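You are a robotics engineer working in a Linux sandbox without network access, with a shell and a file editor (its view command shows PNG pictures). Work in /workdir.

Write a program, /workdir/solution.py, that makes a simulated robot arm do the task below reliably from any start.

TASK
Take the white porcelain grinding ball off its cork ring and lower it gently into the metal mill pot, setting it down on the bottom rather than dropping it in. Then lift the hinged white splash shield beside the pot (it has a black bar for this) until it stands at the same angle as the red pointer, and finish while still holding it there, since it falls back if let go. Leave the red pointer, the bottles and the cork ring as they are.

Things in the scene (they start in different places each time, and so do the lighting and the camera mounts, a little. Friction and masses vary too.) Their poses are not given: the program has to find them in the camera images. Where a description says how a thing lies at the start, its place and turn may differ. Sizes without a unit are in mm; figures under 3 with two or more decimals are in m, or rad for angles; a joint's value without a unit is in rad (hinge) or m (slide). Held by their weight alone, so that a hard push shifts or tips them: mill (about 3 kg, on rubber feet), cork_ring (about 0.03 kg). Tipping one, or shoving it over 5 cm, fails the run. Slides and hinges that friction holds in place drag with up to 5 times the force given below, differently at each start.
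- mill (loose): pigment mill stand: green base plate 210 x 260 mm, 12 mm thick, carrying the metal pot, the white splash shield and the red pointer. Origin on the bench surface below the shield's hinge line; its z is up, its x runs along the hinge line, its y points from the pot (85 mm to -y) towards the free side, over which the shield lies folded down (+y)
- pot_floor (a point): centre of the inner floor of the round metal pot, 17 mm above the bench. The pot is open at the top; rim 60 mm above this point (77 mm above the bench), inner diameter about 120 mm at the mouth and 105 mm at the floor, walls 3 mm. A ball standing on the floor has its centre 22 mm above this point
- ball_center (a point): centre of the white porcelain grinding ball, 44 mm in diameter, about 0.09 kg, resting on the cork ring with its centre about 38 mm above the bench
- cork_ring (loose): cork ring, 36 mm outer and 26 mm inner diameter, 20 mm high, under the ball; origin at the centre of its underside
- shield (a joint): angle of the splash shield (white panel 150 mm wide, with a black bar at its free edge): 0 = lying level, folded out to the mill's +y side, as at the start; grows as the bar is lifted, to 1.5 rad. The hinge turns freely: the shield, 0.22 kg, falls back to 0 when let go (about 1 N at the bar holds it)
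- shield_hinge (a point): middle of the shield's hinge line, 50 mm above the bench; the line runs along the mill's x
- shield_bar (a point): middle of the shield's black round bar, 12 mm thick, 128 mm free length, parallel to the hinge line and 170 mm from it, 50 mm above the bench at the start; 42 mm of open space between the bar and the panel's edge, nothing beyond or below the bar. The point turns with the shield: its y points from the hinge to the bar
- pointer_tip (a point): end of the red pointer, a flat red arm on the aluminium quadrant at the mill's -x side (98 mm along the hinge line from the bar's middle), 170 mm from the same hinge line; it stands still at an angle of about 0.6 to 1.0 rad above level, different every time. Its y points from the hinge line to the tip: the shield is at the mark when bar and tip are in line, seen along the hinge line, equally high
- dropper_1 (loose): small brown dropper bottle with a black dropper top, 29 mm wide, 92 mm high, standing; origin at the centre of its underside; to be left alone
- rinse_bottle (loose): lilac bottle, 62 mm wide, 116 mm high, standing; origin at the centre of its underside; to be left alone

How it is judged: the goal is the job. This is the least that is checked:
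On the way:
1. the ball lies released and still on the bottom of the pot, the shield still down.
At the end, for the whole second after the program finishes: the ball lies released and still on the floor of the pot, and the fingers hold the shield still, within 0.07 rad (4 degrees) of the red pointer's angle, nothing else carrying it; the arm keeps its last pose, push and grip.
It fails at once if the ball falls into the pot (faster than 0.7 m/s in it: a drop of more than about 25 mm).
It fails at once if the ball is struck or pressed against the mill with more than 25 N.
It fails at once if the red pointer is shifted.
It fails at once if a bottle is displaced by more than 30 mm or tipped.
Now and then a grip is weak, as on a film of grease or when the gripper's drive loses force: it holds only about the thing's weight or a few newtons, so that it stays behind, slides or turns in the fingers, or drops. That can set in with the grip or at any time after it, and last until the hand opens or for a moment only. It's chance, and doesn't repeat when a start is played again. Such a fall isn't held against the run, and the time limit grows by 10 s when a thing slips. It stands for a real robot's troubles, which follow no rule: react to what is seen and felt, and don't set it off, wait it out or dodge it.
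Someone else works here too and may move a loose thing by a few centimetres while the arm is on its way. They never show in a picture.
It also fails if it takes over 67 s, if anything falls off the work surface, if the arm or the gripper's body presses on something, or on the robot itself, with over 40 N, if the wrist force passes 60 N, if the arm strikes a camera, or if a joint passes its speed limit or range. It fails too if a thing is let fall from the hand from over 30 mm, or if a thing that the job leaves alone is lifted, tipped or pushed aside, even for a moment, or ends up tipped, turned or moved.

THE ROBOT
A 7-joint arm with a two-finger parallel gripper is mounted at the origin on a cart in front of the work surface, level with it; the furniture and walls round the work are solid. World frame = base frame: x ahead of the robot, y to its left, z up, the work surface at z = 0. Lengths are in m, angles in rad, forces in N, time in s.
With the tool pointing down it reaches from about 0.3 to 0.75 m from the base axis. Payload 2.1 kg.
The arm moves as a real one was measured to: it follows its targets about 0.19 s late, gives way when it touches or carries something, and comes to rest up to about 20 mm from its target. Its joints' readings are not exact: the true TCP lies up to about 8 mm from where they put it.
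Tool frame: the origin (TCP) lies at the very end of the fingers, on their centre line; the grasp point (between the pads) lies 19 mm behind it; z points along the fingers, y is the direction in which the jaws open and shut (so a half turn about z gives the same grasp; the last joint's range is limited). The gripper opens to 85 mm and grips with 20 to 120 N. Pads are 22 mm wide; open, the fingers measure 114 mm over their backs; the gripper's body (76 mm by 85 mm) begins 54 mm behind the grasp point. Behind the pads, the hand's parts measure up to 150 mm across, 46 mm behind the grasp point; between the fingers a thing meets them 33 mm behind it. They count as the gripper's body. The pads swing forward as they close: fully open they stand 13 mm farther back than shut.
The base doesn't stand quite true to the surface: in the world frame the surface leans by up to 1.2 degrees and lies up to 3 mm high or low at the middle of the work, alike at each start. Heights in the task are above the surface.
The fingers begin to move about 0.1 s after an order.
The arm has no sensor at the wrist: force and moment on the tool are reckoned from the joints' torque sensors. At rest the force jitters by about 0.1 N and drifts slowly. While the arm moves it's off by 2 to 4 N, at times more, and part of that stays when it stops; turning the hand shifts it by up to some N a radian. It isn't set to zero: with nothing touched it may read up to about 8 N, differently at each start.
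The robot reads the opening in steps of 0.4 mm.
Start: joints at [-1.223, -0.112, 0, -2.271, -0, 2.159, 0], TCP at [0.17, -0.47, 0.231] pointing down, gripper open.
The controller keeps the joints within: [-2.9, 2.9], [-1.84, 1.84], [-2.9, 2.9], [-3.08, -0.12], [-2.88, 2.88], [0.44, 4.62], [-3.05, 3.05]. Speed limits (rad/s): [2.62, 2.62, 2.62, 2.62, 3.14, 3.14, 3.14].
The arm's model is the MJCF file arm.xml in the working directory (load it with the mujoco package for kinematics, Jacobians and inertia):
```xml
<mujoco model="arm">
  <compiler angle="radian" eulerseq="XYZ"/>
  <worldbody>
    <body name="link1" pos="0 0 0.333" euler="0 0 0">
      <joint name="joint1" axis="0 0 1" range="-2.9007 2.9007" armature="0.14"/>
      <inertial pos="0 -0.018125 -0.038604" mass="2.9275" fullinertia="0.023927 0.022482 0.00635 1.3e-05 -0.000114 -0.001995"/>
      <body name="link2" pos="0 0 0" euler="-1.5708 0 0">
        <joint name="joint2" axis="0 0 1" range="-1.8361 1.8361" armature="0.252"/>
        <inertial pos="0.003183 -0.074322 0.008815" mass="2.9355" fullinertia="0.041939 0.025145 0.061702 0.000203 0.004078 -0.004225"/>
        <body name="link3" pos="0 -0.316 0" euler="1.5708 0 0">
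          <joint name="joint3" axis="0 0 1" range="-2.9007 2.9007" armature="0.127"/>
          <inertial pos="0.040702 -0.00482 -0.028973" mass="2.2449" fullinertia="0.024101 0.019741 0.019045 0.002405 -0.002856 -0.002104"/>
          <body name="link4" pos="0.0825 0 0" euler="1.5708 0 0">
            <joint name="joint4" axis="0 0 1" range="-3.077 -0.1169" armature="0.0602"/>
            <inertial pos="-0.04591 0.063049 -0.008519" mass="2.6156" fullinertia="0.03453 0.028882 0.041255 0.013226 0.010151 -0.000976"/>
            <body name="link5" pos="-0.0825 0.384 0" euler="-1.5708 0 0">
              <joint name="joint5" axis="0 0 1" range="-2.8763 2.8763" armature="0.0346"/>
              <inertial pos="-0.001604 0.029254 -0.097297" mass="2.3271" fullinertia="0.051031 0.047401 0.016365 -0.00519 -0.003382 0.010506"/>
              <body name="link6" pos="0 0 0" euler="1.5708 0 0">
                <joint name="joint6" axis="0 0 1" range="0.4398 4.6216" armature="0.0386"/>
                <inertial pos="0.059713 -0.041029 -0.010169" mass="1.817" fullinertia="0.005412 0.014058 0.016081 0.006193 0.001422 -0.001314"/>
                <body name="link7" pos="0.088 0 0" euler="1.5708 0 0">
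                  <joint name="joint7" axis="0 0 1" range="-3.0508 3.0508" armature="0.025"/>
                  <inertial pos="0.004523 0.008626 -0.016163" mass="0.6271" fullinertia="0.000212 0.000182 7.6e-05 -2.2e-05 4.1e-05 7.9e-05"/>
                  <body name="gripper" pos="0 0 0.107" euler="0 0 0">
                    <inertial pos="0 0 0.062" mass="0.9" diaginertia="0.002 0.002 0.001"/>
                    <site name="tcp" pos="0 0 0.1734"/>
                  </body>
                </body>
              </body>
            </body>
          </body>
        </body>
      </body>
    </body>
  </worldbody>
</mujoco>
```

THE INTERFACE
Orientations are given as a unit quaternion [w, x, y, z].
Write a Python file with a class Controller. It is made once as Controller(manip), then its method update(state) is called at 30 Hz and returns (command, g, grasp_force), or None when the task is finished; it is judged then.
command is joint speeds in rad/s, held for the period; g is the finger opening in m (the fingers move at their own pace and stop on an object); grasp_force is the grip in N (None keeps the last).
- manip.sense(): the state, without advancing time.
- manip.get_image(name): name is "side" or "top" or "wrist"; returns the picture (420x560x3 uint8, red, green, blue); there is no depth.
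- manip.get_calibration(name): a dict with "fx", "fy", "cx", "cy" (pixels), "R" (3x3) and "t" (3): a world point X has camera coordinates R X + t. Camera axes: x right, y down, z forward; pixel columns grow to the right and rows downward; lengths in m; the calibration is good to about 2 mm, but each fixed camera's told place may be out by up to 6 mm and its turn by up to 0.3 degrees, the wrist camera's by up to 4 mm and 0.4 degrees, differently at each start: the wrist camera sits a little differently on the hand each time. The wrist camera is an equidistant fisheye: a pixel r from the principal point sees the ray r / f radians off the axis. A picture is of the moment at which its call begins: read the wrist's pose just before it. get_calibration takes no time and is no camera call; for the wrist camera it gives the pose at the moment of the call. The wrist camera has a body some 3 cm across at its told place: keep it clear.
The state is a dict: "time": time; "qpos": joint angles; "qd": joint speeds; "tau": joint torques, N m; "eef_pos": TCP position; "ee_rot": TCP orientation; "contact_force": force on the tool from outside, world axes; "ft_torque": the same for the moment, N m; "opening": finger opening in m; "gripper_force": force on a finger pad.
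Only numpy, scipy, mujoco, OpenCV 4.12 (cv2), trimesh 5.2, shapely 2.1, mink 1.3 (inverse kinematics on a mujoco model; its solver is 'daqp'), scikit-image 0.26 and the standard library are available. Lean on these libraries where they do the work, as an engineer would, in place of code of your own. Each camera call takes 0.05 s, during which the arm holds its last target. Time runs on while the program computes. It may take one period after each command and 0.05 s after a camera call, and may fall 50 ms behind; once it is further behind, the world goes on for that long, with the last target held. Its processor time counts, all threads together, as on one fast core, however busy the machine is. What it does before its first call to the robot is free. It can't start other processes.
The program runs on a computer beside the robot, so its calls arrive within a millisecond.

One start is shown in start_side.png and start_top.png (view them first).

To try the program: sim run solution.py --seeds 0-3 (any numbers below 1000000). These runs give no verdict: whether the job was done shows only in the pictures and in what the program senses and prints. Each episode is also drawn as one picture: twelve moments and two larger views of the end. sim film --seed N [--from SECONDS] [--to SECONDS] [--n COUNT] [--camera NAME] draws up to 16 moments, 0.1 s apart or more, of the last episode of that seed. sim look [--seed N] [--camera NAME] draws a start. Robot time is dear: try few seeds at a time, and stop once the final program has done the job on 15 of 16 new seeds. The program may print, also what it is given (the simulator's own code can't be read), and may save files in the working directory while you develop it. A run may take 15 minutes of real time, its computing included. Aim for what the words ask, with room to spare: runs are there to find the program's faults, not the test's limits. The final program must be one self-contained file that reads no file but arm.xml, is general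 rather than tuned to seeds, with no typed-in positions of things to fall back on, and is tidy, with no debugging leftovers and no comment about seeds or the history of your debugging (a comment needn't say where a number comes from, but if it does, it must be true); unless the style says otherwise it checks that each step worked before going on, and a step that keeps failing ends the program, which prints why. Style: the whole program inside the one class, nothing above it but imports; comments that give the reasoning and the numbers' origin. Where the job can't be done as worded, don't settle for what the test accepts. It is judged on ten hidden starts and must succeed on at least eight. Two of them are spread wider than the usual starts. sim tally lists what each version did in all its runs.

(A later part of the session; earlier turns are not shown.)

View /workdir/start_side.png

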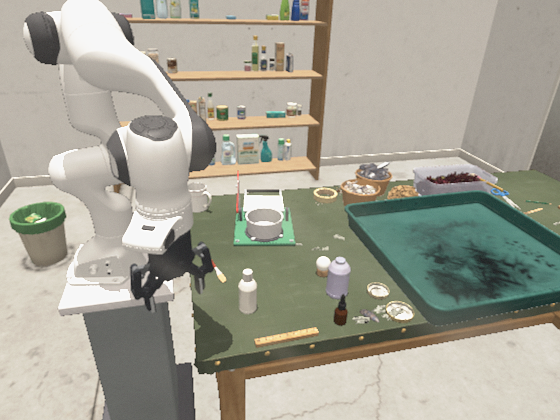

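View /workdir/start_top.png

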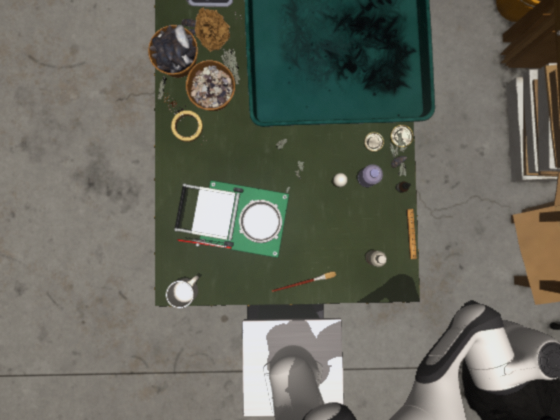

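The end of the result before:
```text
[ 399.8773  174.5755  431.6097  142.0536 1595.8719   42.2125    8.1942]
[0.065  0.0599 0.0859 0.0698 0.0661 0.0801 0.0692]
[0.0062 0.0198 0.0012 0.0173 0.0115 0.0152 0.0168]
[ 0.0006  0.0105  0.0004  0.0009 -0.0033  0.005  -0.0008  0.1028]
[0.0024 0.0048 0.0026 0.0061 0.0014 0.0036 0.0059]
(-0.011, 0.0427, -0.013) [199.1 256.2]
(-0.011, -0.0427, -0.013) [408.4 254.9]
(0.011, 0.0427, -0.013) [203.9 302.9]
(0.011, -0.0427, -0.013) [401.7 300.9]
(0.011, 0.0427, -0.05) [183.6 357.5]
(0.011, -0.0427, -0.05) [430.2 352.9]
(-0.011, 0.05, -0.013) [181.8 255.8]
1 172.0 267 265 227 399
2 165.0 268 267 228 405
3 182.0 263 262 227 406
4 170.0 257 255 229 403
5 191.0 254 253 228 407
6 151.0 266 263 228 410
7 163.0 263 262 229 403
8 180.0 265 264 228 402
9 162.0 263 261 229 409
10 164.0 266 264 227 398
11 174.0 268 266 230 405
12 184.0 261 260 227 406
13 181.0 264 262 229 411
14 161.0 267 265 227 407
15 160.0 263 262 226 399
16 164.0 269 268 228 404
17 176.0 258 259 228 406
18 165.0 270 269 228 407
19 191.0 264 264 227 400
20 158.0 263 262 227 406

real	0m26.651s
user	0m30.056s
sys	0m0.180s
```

```bash
cd /workdir; cat > dev/per.py <<'E'
import cv2, numpy as np
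from types import SimpleNamespace as NS
from scipy.spatial.transform import Rotation
def mkview(sh,fix=None):
    n,st,c,im=sh
    v=NS(name=n,rgb=im.astype(np.float32),f=np.array([c['fx'],c['fy']]),c=np.array([c['cx'],c['cy']]),R=c['R'].T,p=-c['R'].T@c['t'],st=st)
    v.Rt=Rotation.from_quat(st['ee_rot'],scalar_first=True).as_matrix();v.pt=st['eef_pos']
    if fix is not None and n=='wrist': v.R=v.Rt@fix[0];v.p=v.pt+v.Rt@fix[1]
    v.grey=v.rgb.min(2)
    return v
def project(v,X):
    x=(X-v.p)@v.R
    if v.name=='wrist':
        r=np.hypot(x[...,0],x[...,1])+1e-12;s=np.arctan2(r,x[...,2])/r
    else: s=1/x[...,2]
    return x[...,:2]*s[...,None]*v.f+v.c
def sample(im,uv):
    uv=uv.astype(np.float32);return cv2.remap(im,uv[...,0],uv[...,1],cv2.INTER_LINEAR,borderMode=cv2.BORDER_REPLICATE)
def fit(v,model,sig,reaches):
    x=np.zeros(len(sig))
    for reach in reaches:
        P,T,O=model(x);uv=project(v,P);t=project(v,P+1e-3*T)-uv;n=t[:,::-1]*[1,-1];n/=np.linalg.norm(n,axis=1)[:,None]
        n*=np.sign(((project(v,P+1e-3*O)-uv)*n).sum(1))[:,None]
        s=np.arange(-reach-1,reach+1.1,.5)
        pr=sample(v.grey,uv[:,None]+s[None,:,None]*n[:,None]);d=(pr[:,:-2]-pr[:,2:]);s=s[1:-1]
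        rel=d/(pr[:,:-2]+pr[:,2:]+20)
        k=(np.minimum(rel,.3)*np.exp(-.5*(s/reach)**2))[:,1:-1].argmax(1)+1;i=np.arange(len(k))
        w=np.maximum(d,0)**2*(abs(s[None]-s[k][:,None])<=1.5);off=(w*s).sum(1)/(w.sum(1)+1e-9)
        ok=(rel[i,k]>.05)&(uv>3).all(1)&(uv<[556,416]).all(1)
        J=np.array([((project(v,model(x+1e-4*e)[0])-uv)*n).sum(1)/1e-4 for e in np.eye(len(x))]).T
        dx=np.zeros(len(x))
        for sc in (reach,reach/2,reach/4,reach/4):
            r=off-J@dx;W=ok/(1+(r/max(sc,.5))**2)**2*.5
            dx=np.linalg.solve(J.T@(W[:,None]*J)+np.diag(1/sig**2),J.T@(W*off)-x/sig**2)
        x=x+dx
    r=off-J@dx
    return x,ok&(abs(r)<1),r,ok,uv+off[:,None]*n
def line(a,b,o,n):
    a,b=np.array(a)/1e3,np.array(b)/1e3;P=np.linspace(a,b,n);return P,np.tile((b-a)/np.linalg.norm(b-a),(n,1)),np.tile(np.array(o,float),(n,1))
def cat(L): return [np.vstack(a) for a in zip(*L)]
def calib(v,w=11,show=None):
    E=cat([e for s in (1,-1) for e in (line((-w+.8,s*44,-13.4),(-w+.8,s*48,-13.4),(1,0,0),6),line((-7,s*42.7,-13),(6,s*42.7,-13),(0,s,0),12),line((w,s*42.7,-19),(w,s*42.7,-36),(0,s,0),12))])
    R0=v.Rt.T@v.R;p0=v.Rt.T@(v.p-v.pt)
    u=NS(**vars(v));u.R=R0;u.p=p0
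    def model(x):
        Q=Rotation.from_rotvec(x[3:]).as_matrix();return (E[0]-p0-x[:3])@Q+p0,E[1],E[2]
    x,g,r,ok,pts=fit(u,model,np.array([.003]*3+[.004]*3),(20,12,6,3,2,2))
    return (Rotation.from_rotvec(x[3:]).as_matrix()@R0,p0+x[:3]),x,g,r,pts
def rod(a,b,r,eye,pol,n):
    P,T,_=line(a,b,(0,0,0),n);N=np.cross(T,P-eye);N/=np.linalg.norm(N,axis=1)[:,None]
    return [(P+s*r/1e3*N,T,s*pol*N) for s in (1,-1)]
def mill_edges(eye):
    a=np.linspace(0,2*np.pi,48,endpoint=False);N=np.c_[np.cos(a),np.sin(a),0*a];T=np.cross([0,0,1],N);C=np.array([0,-.085,.077])
    L=[(C+.063*N,T,N),(C+.060*N,T,-N)]
    L+=rod((-58,170,50),(58,170,50),6,eye,-1,16)
    L+=[line((-60,122,51),(60,122,51),(0,1,0),16)]
    for s in (1,-1): L+=rod((s*70,128,50),(s*70,160,50),4,eye,1,8)
    L+=rod((-58,0,50),(58,0,50),5,eye,1,16)
    return L
def fitmill(v,R,p,reaches=(20,14,8,5,3,2,2)):
    L=mill_edges(R.T@(v.p-p));E=cat(L)
    def model(x):
        Q=Rotation.from_rotvec(x[3:]).as_matrix()@R;return E[0]@Q.T+p+x[:3],E[1]@Q.T,E[2]@Q.T
    x,g,r,ok,pts=fit(v,model,np.array([.02,.02,.006,.01,.01,.1]),reaches)
    return Rotation.from_rotvec(x[3:]).as_matrix()@R,p+x[:3],g,r,ok,pts,L
if __name__=='__main__':
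    import pickle,glob
    np.set_printoptions(precision=2,suppress=True,linewidth=200)
    X=[];Rs=[]
    for s in range(1,21):
        fx,x,g,r,pts=calib(mkview(pickle.load(open(f'dev/starts/s{s}.pk','rb'))[2]));print(s,x*1e3,g.mean());X.append(x);Rs.append(r)
    print(np.mean(X,0)*1e3,np.std(X,0)*1e3,np.median(Rs,0))
    _,shots=pickle.load(open(glob.glob('dev/probe_*.pkl')[0],'rb'))
    fx=calib(mkview(shots[2]))[0]
    R=Rotation.from_euler('z',.26).as_matrix();p=np.array([.495,.075,0])
    out=[]
    for sh in [shots[0]]+[s for s in shots if s[0]=='wrist'][3:7]:
        v=mkview(sh,fx);R,p,g,r,ok,pts,L=fitmill(v,R,p,(6,4,3,2,2) if v.name=='top' else (20,14,8,5,3,2,2))
        i=np.cumsum([len(l[0]) for l in L])[:-1]
        print(p*1e3,Rotation.from_matrix(R).as_rotvec(True),g.mean(),np.array([np.median(a[b]) for a,b in zip(np.split(r,i),np.split(ok,i))]))
        im=cv2.resize(sh[3][...,::-1],None,fx=2,fy=2)
        for a,b in zip(project(v,cat(L)[0]@R.T+p),g): cv2.circle(im,tuple(np.round(a*2+.5).astype(int)),1,(255,0,0) if b else (0,0,255),-1)
        out.append(im)
    cv2.imwrite('dev/m.png',np.vstack([np.hstack(out[1:3]),np.hstack(out[3:5])]))
    xs,ys=np.meshgrid(np.arange(-130,130,.5),np.arange(200,-200,-.5));o=[]
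    v=mkview([s for s in shots if s[0]=='wrist'][5],fx);R,p=fitmill(v,R,p)[:2]
    for z in (12,50):
        im=sample(v.rgb,project(v,np.dstack([xs,ys,0*xs+z])/1e3@R.T+p))[...,::-1].astype(np.uint8).copy();im[::100]=255;im[:,60::100]=255;o.append(im)
    v=mkview([s for s in shots if s[0]=='wrist'][3],fx);R,p=fitmill(v,R,p)[:2]
    im=sample(v.rgb,project(v,np.dstack([xs,ys,0*xs+12])/1e3@R.T+p))[...,::-1].astype(np.uint8).copy();im[::100]=255;im[:,60::100]=255;o.append(im)
    cv2.imwrite('dev/m2.png',np.hstack(o))
E
python dev/per.py
```

View /workdir/dev/m.png

View /workdir/dev/m2.png

```text
1 [-1.39 -2.37  2.61  0.81 -0.67 -0.21] 0.8
2 [-3.07  0.75  1.65  0.12 -0.99  0.65] 0.8166666666666667
3 [-0.05  0.24  3.63 -0.17 -0.62  0.21] 0.8166666666666667
4 [ 0.51  0.23 -0.93  0.23  0.08  0.5 ] 0.9166666666666666
5 [2.4  1.18 0.41 0.18 0.39 0.89] 0.7666666666666667
6 [-0.4   1.28  4.72 -0.77 -0.8  -0.24] 0.6666666666666666
7 [ 0.01 -0.87  3.01  0.48 -0.51  0.53] 0.8166666666666667
8 [-1.16 -1.14  2.96  0.54 -0.74  0.54] 0.7833333333333333
9 [-0.23  1.75  3.04 -0.16 -0.67  0.92] 0.9666666666666667
10 [-2.27 -2.18  0.3   0.68 -0.61 -0.44] 0.85
11 [-3.29  1.31  1.01  0.24 -1.04  0.88] 0.8833333333333333
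12 [ 1.32 -0.12  4.37  0.48 -0.47  1.07] 0.8666666666666667
13 [-0.39  2.15  3.78 -0.19 -0.77  0.76] 0.8666666666666667
14 [-1.87  1.06  2.65  0.03 -0.92  0.79] 0.8666666666666667
15 [ 0.21 -3.27  4.34  0.92 -0.62 -0.19] 0.8666666666666667
16 [-2.01 -0.47  4.04  0.08 -0.99  0.27] 0.8
17 [ 1.91 -0.33  4.44  0.66 -0.23  1.09] 0.7
18 [-2.2   0.69  4.67 -0.15 -1.22  0.56] 0.8833333333333333
19 [-1.16 -1.78  2.08  0.56 -0.66  0.23] 0.8666666666666667
20 [-0.1   0.29  3.45 -0.06 -0.61  0.45] 0.8166666666666667
[-0.66 -0.08  2.81  0.23 -0.63  0.46] [1.51 1.44 1.57 0.41 0.36 0.44] [ 0.38  0.38  0.46  0.41  0.38  0.41 -0.21 -0.4  -0.24 -0.05  0.02 -0.11 -0.24 -0.13  0.02 -0.07  0.04 -0.13  0.7   0.55  0.6   0.5   0.53  0.63  0.67  0.56  0.48  0.48 -0.69 -0.4   1.35  1.33  1.3
  1.24  1.08  1.09 -0.08 -0.04 -0.1  -0.15 -0.02 -0.1  -0.28 -0.21 -0.07 -0.11 -0.14 -0.01  0.3   0.38  0.41  0.41  0.38  0.26  0.36  0.31  0.39  0.37  0.38  0.34]
[502.62  68.39   0.59] [ 0.02  0.01 13.2 ] 0.3317307692307692 [-0.07  0.51 -1.44  0.25  0.29  1.02   nan   nan -0.01 -0.62  0.2 ]
[525.83  72.2  -18.71] [-0.51  0.12  9.49] 0.20673076923076922 [-0.66  0.07  0.55 -1.38 -2.53  0.57  1.26  2.07  0.91 -2.02 -1.37]
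[541.73  66.03 -23.75] [-0.61  0.1  13.01] 0.20673076923076922 [ 0.58 -0.85 -0.69 -1.14 -2.52   nan   nan  0.74  0.21 -0.47 -0.11]
[553.41  63.91  -9.4 ] [-0.34  0.11 15.11] 0.2403846153846154 [ 0.31 -0.41 -0.47  0.64  1.44 -0.06   nan -0.65 -1.5  -0.07  0.11]
[556.9   63.97   2.15] [ 0.11 -0.07 10.68] 0.4375 [ 2.03  0.19 -0.28  0.1  -0.3  -1.7   0.23  0.   -0.79 -1.91 -0.  ]
numpy/_core/fromnumeric.py:3860: RuntimeWarning: Mean of empty slice.
  return _methods._mean(a, axis=axis, dtype=dtype,
numpy/_core/_methods.py:144: RuntimeWarning: invalid value encountered in scalar divide
  ret = ret.dtype.type(ret / rcount)
```

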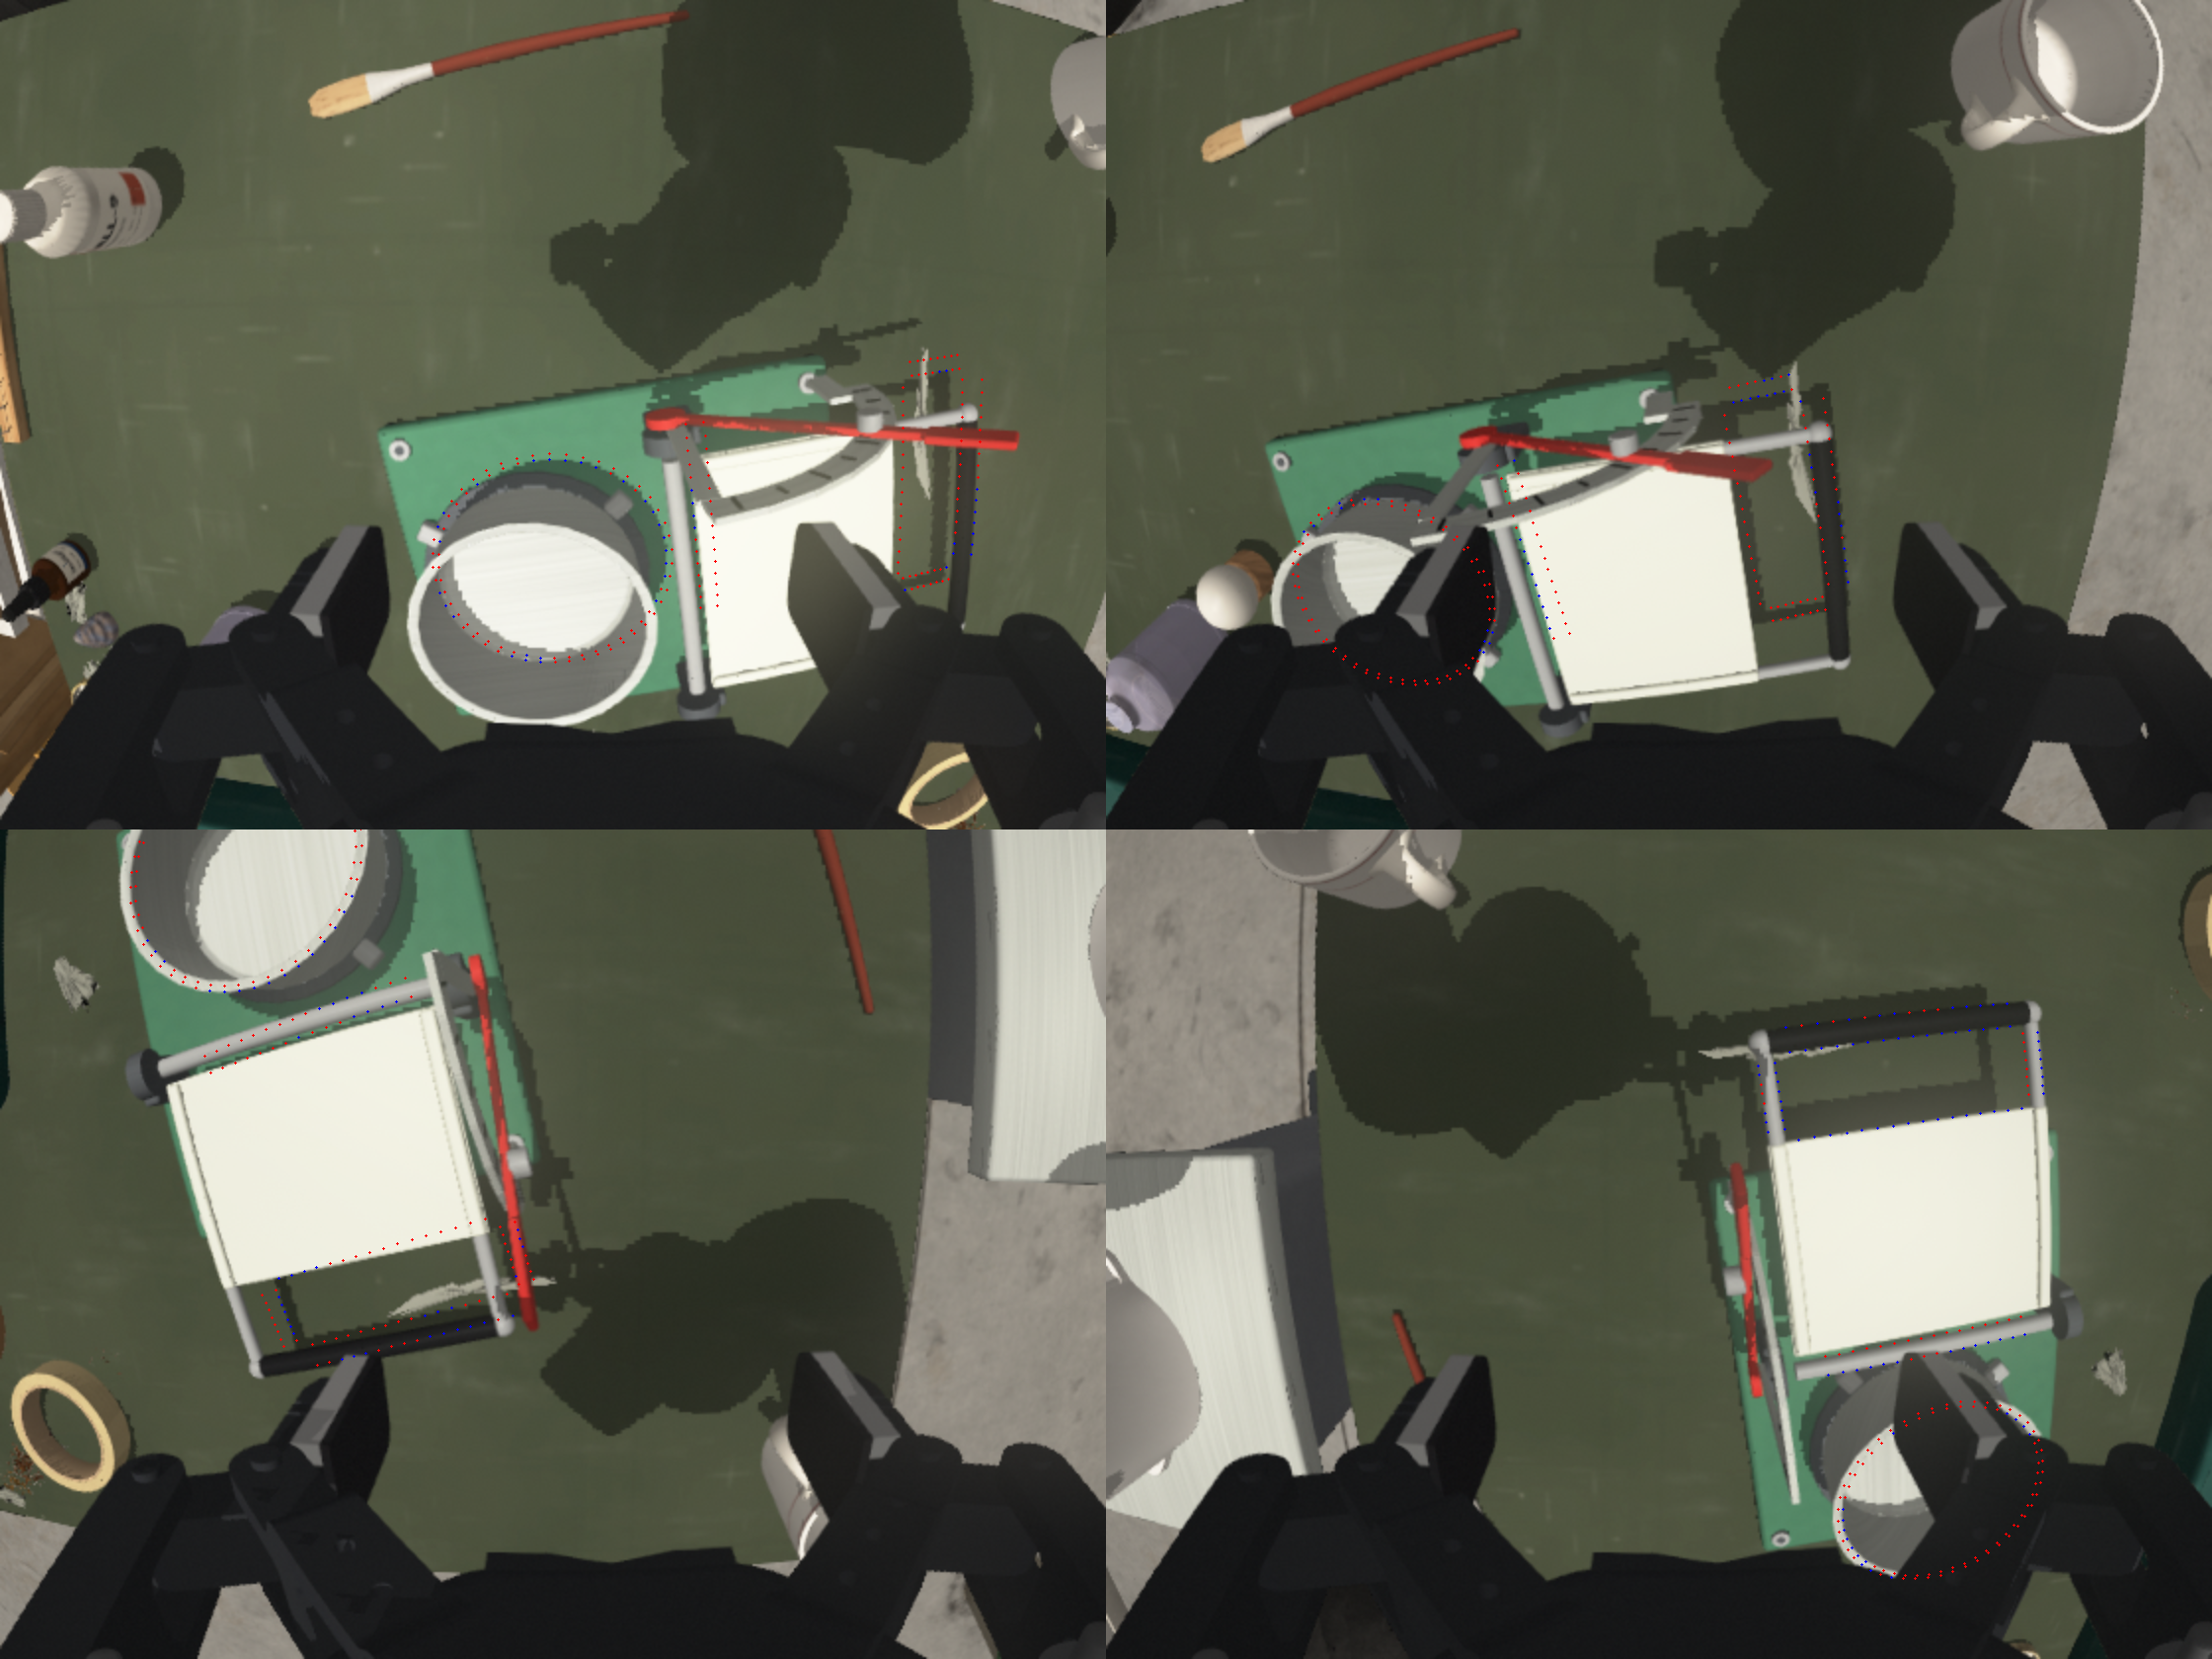

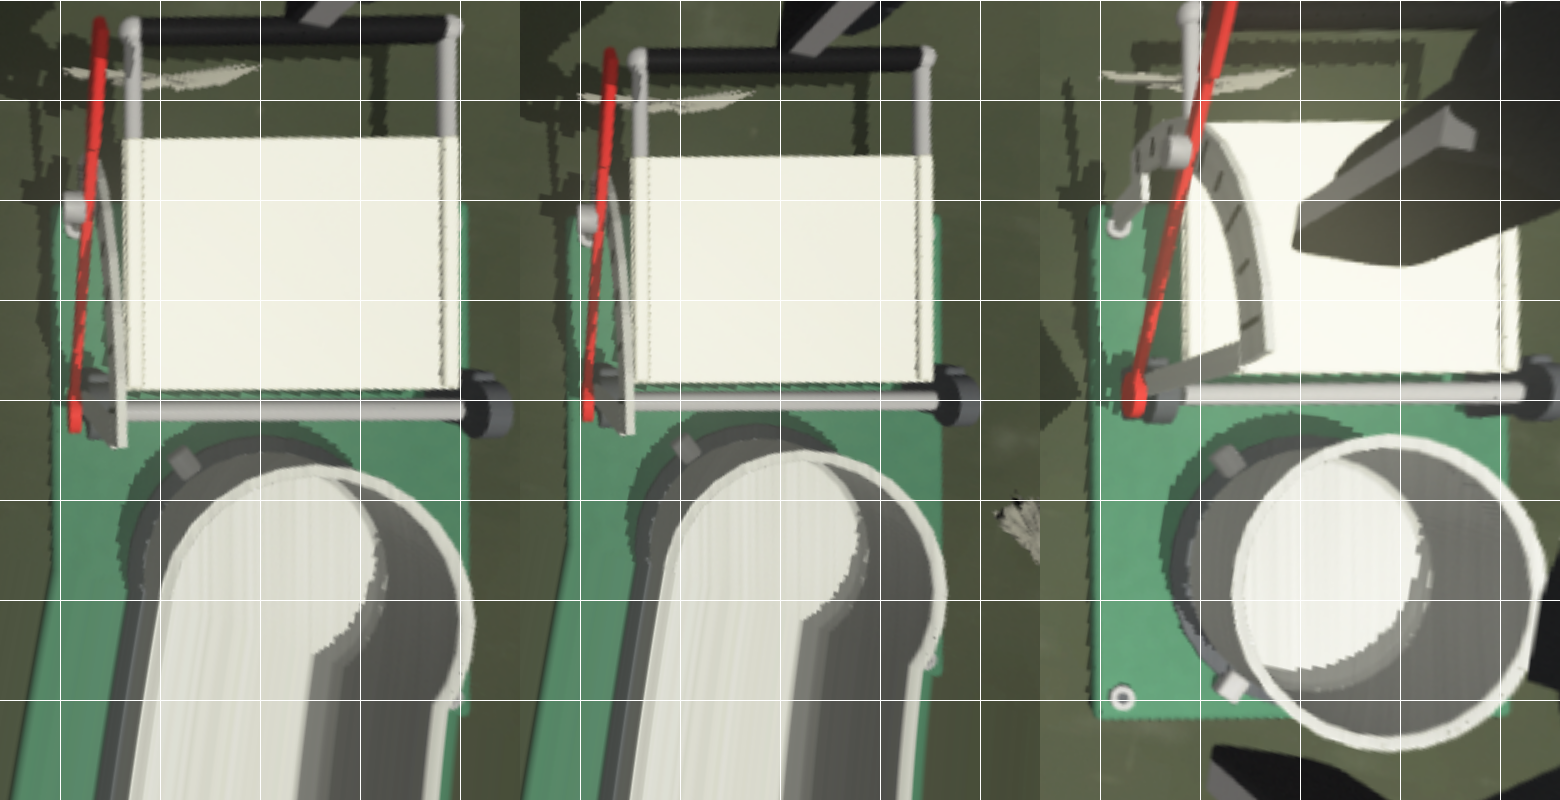

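```bash
cd /workdir; sed -i "s/p=np.array(\[.495,.075,0\])/p=np.array([.554,.066,0])/; s/(6,4,3,2,2) if/(3,2,2) if/; s/(20,14,8,5,3,2,2))\$/(8,5,3,3,2,2))/; s/(C+.060\*N,T,-N)/(C+.059*N,T,-N)/" dev/per.py; python dev/per.py | tail -5
```

View /workdir/dev/m.png

```text
[546.64  77.88   1.52] [-0.   -0.02 11.02] 0.6586538461538461 [ 1.23 -0.02 -1.35 -0.08  0.25  0.14  0.19  0.11  0.12 -0.64  0.19]
[553.05  76.18   3.07] [ 0.03 -0.01 10.83] 0.19230769230769232 [-0.19 -0.46   nan   nan  0.5    nan  1.08 -0.54 -0.41   nan  0.01]
[550.16  78.23   6.01] [ 0.09 -0.06  9.62] 0.20192307692307693 [-0.94 -0.27   nan   nan   nan -1.57  0.05 -0.97 -0.08  0.59 -0.15]
[552.4   78.8    9.78] [ 0.17 -0.1  10.71] 0.20192307692307693 [-0.18 -0.2  -1.14  1.48   nan -0.19 -1.47 -0.36 -0.25   nan -0.01]
[552.53  72.78  10.22] [ 0.19 -0.06 10.44] 0.28365384615384615 [-0.33  0.13 -0.75   nan   nan  0.09 -1.89 -0.92  0.05   nan  1.44]
numpy/_core/fromnumeric.py:3860: RuntimeWarning: Mean of empty slice.
  return _methods._mean(a, axis=axis, dtype=dtype,
numpy/_core/_methods.py:144: RuntimeWarning: invalid value encountered in scalar divide
  ret = ret.dtype.type(ret / rcount)
```

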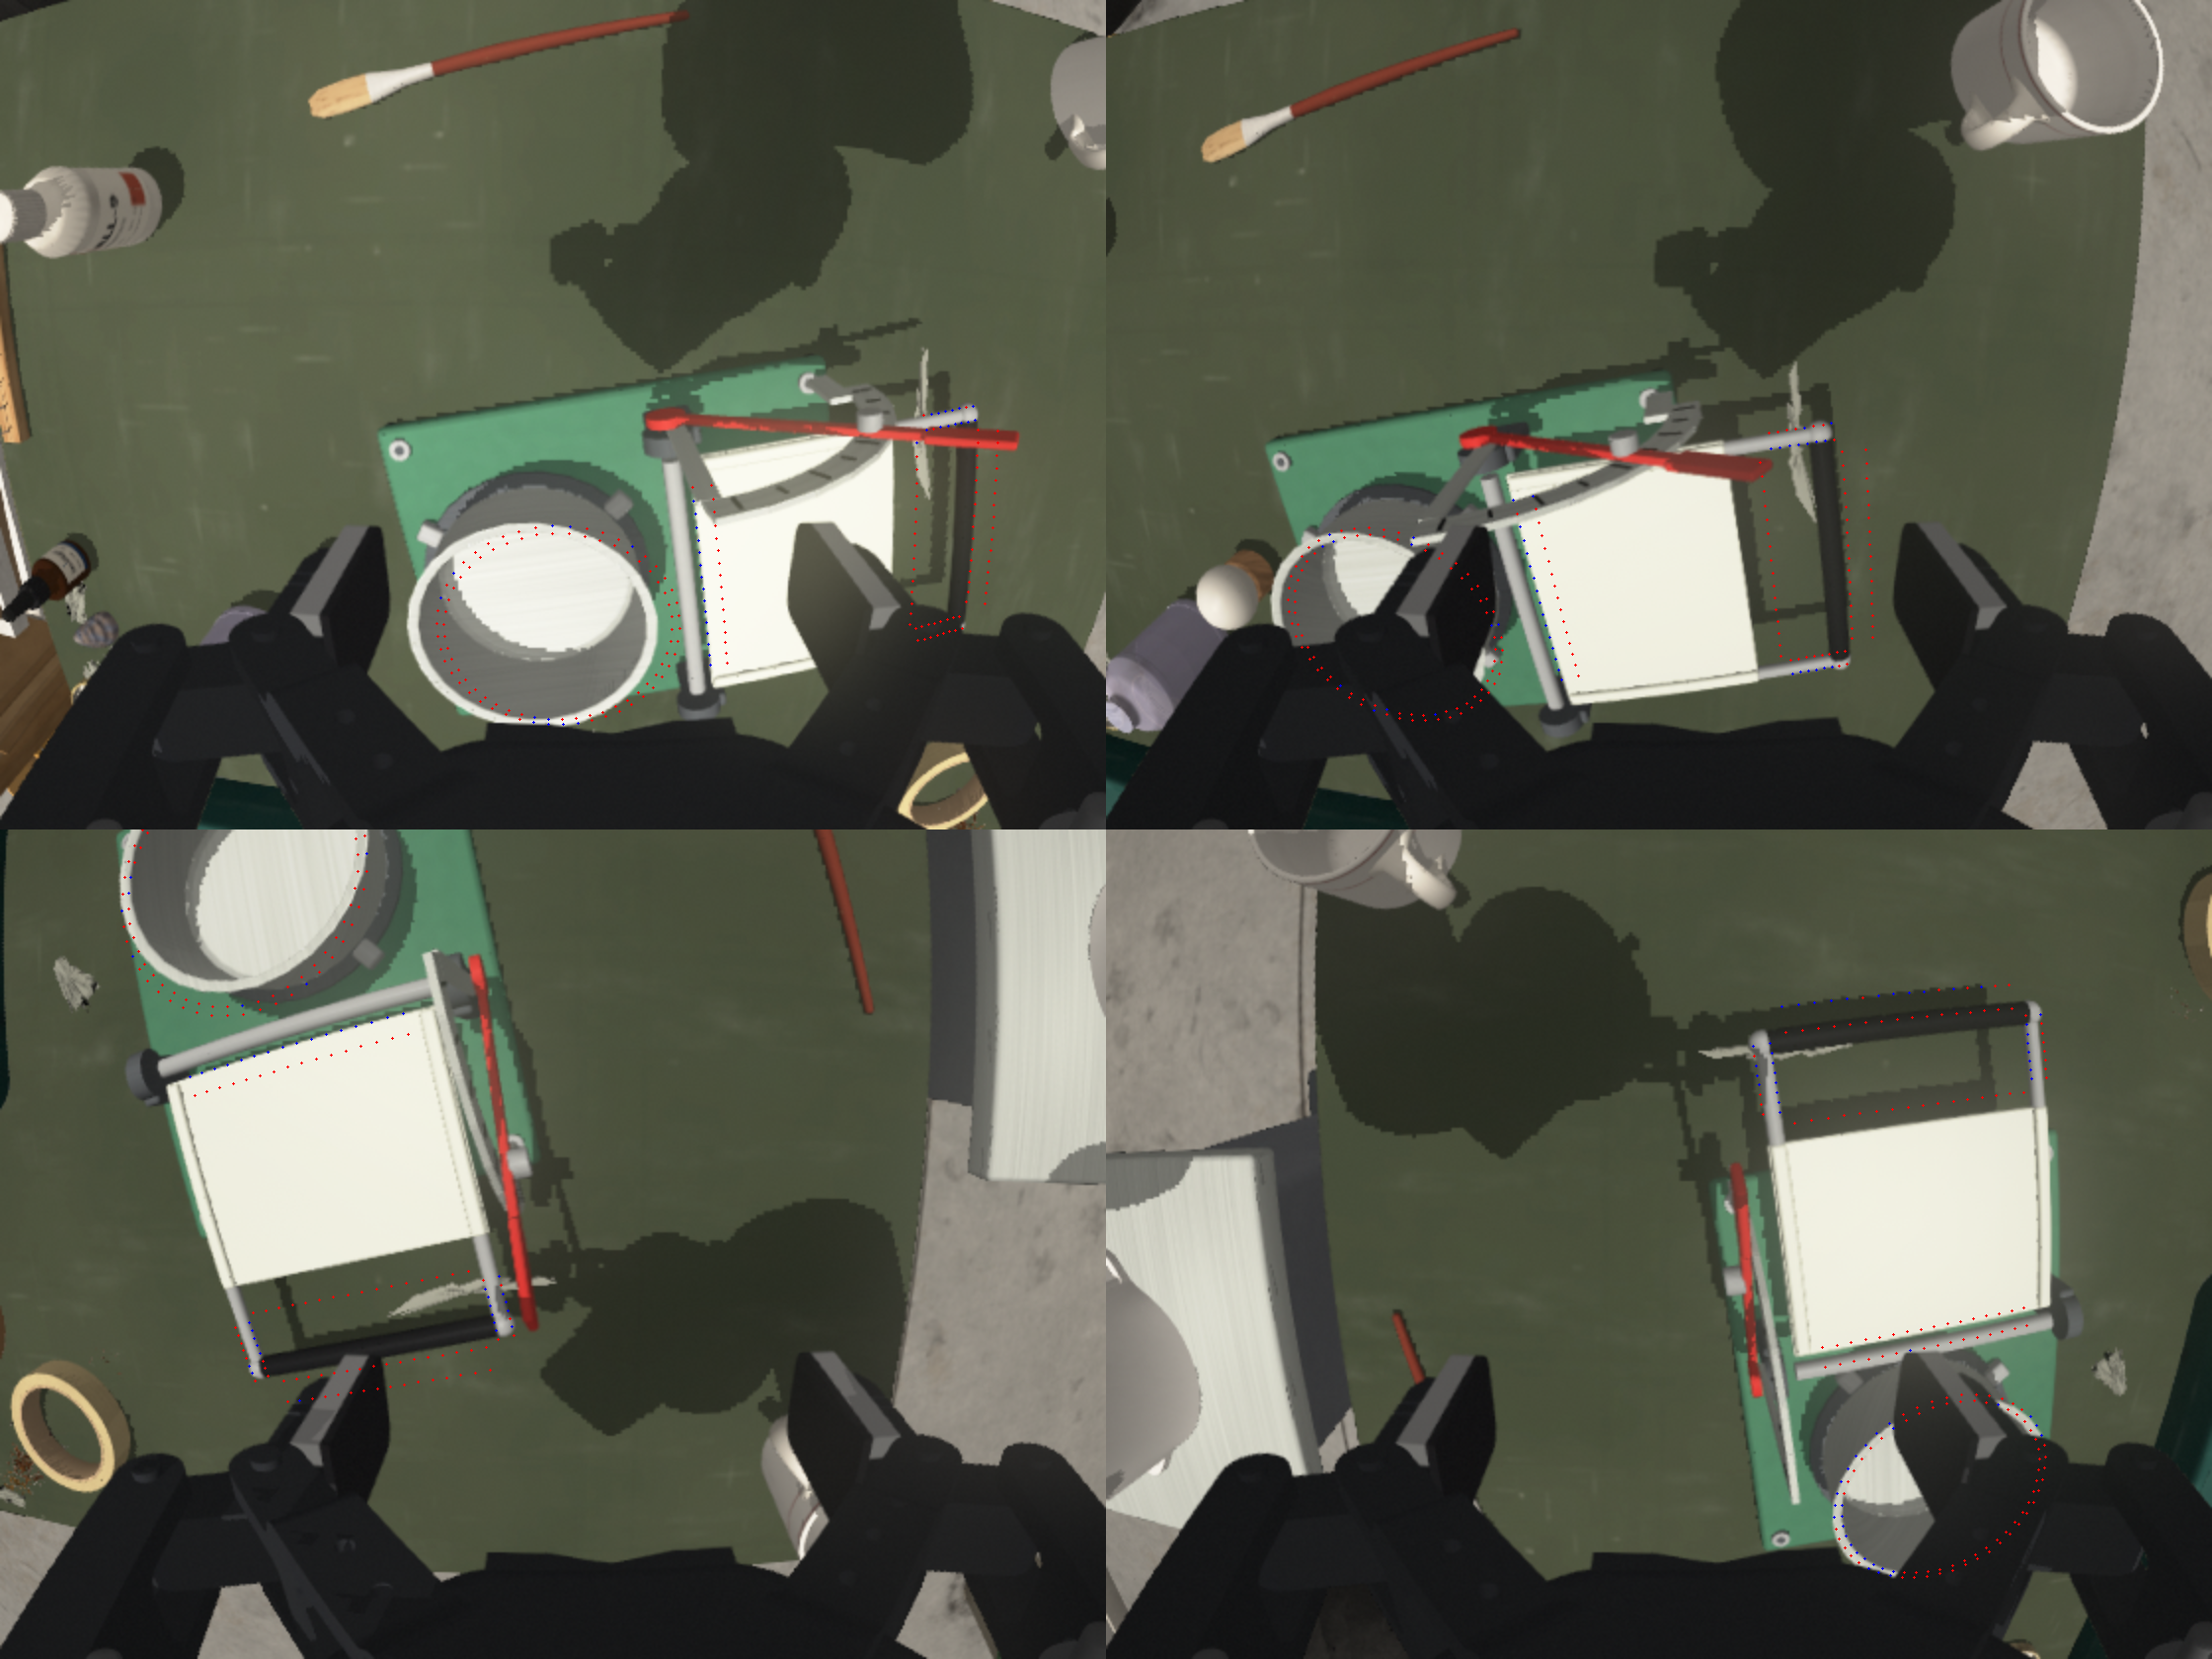

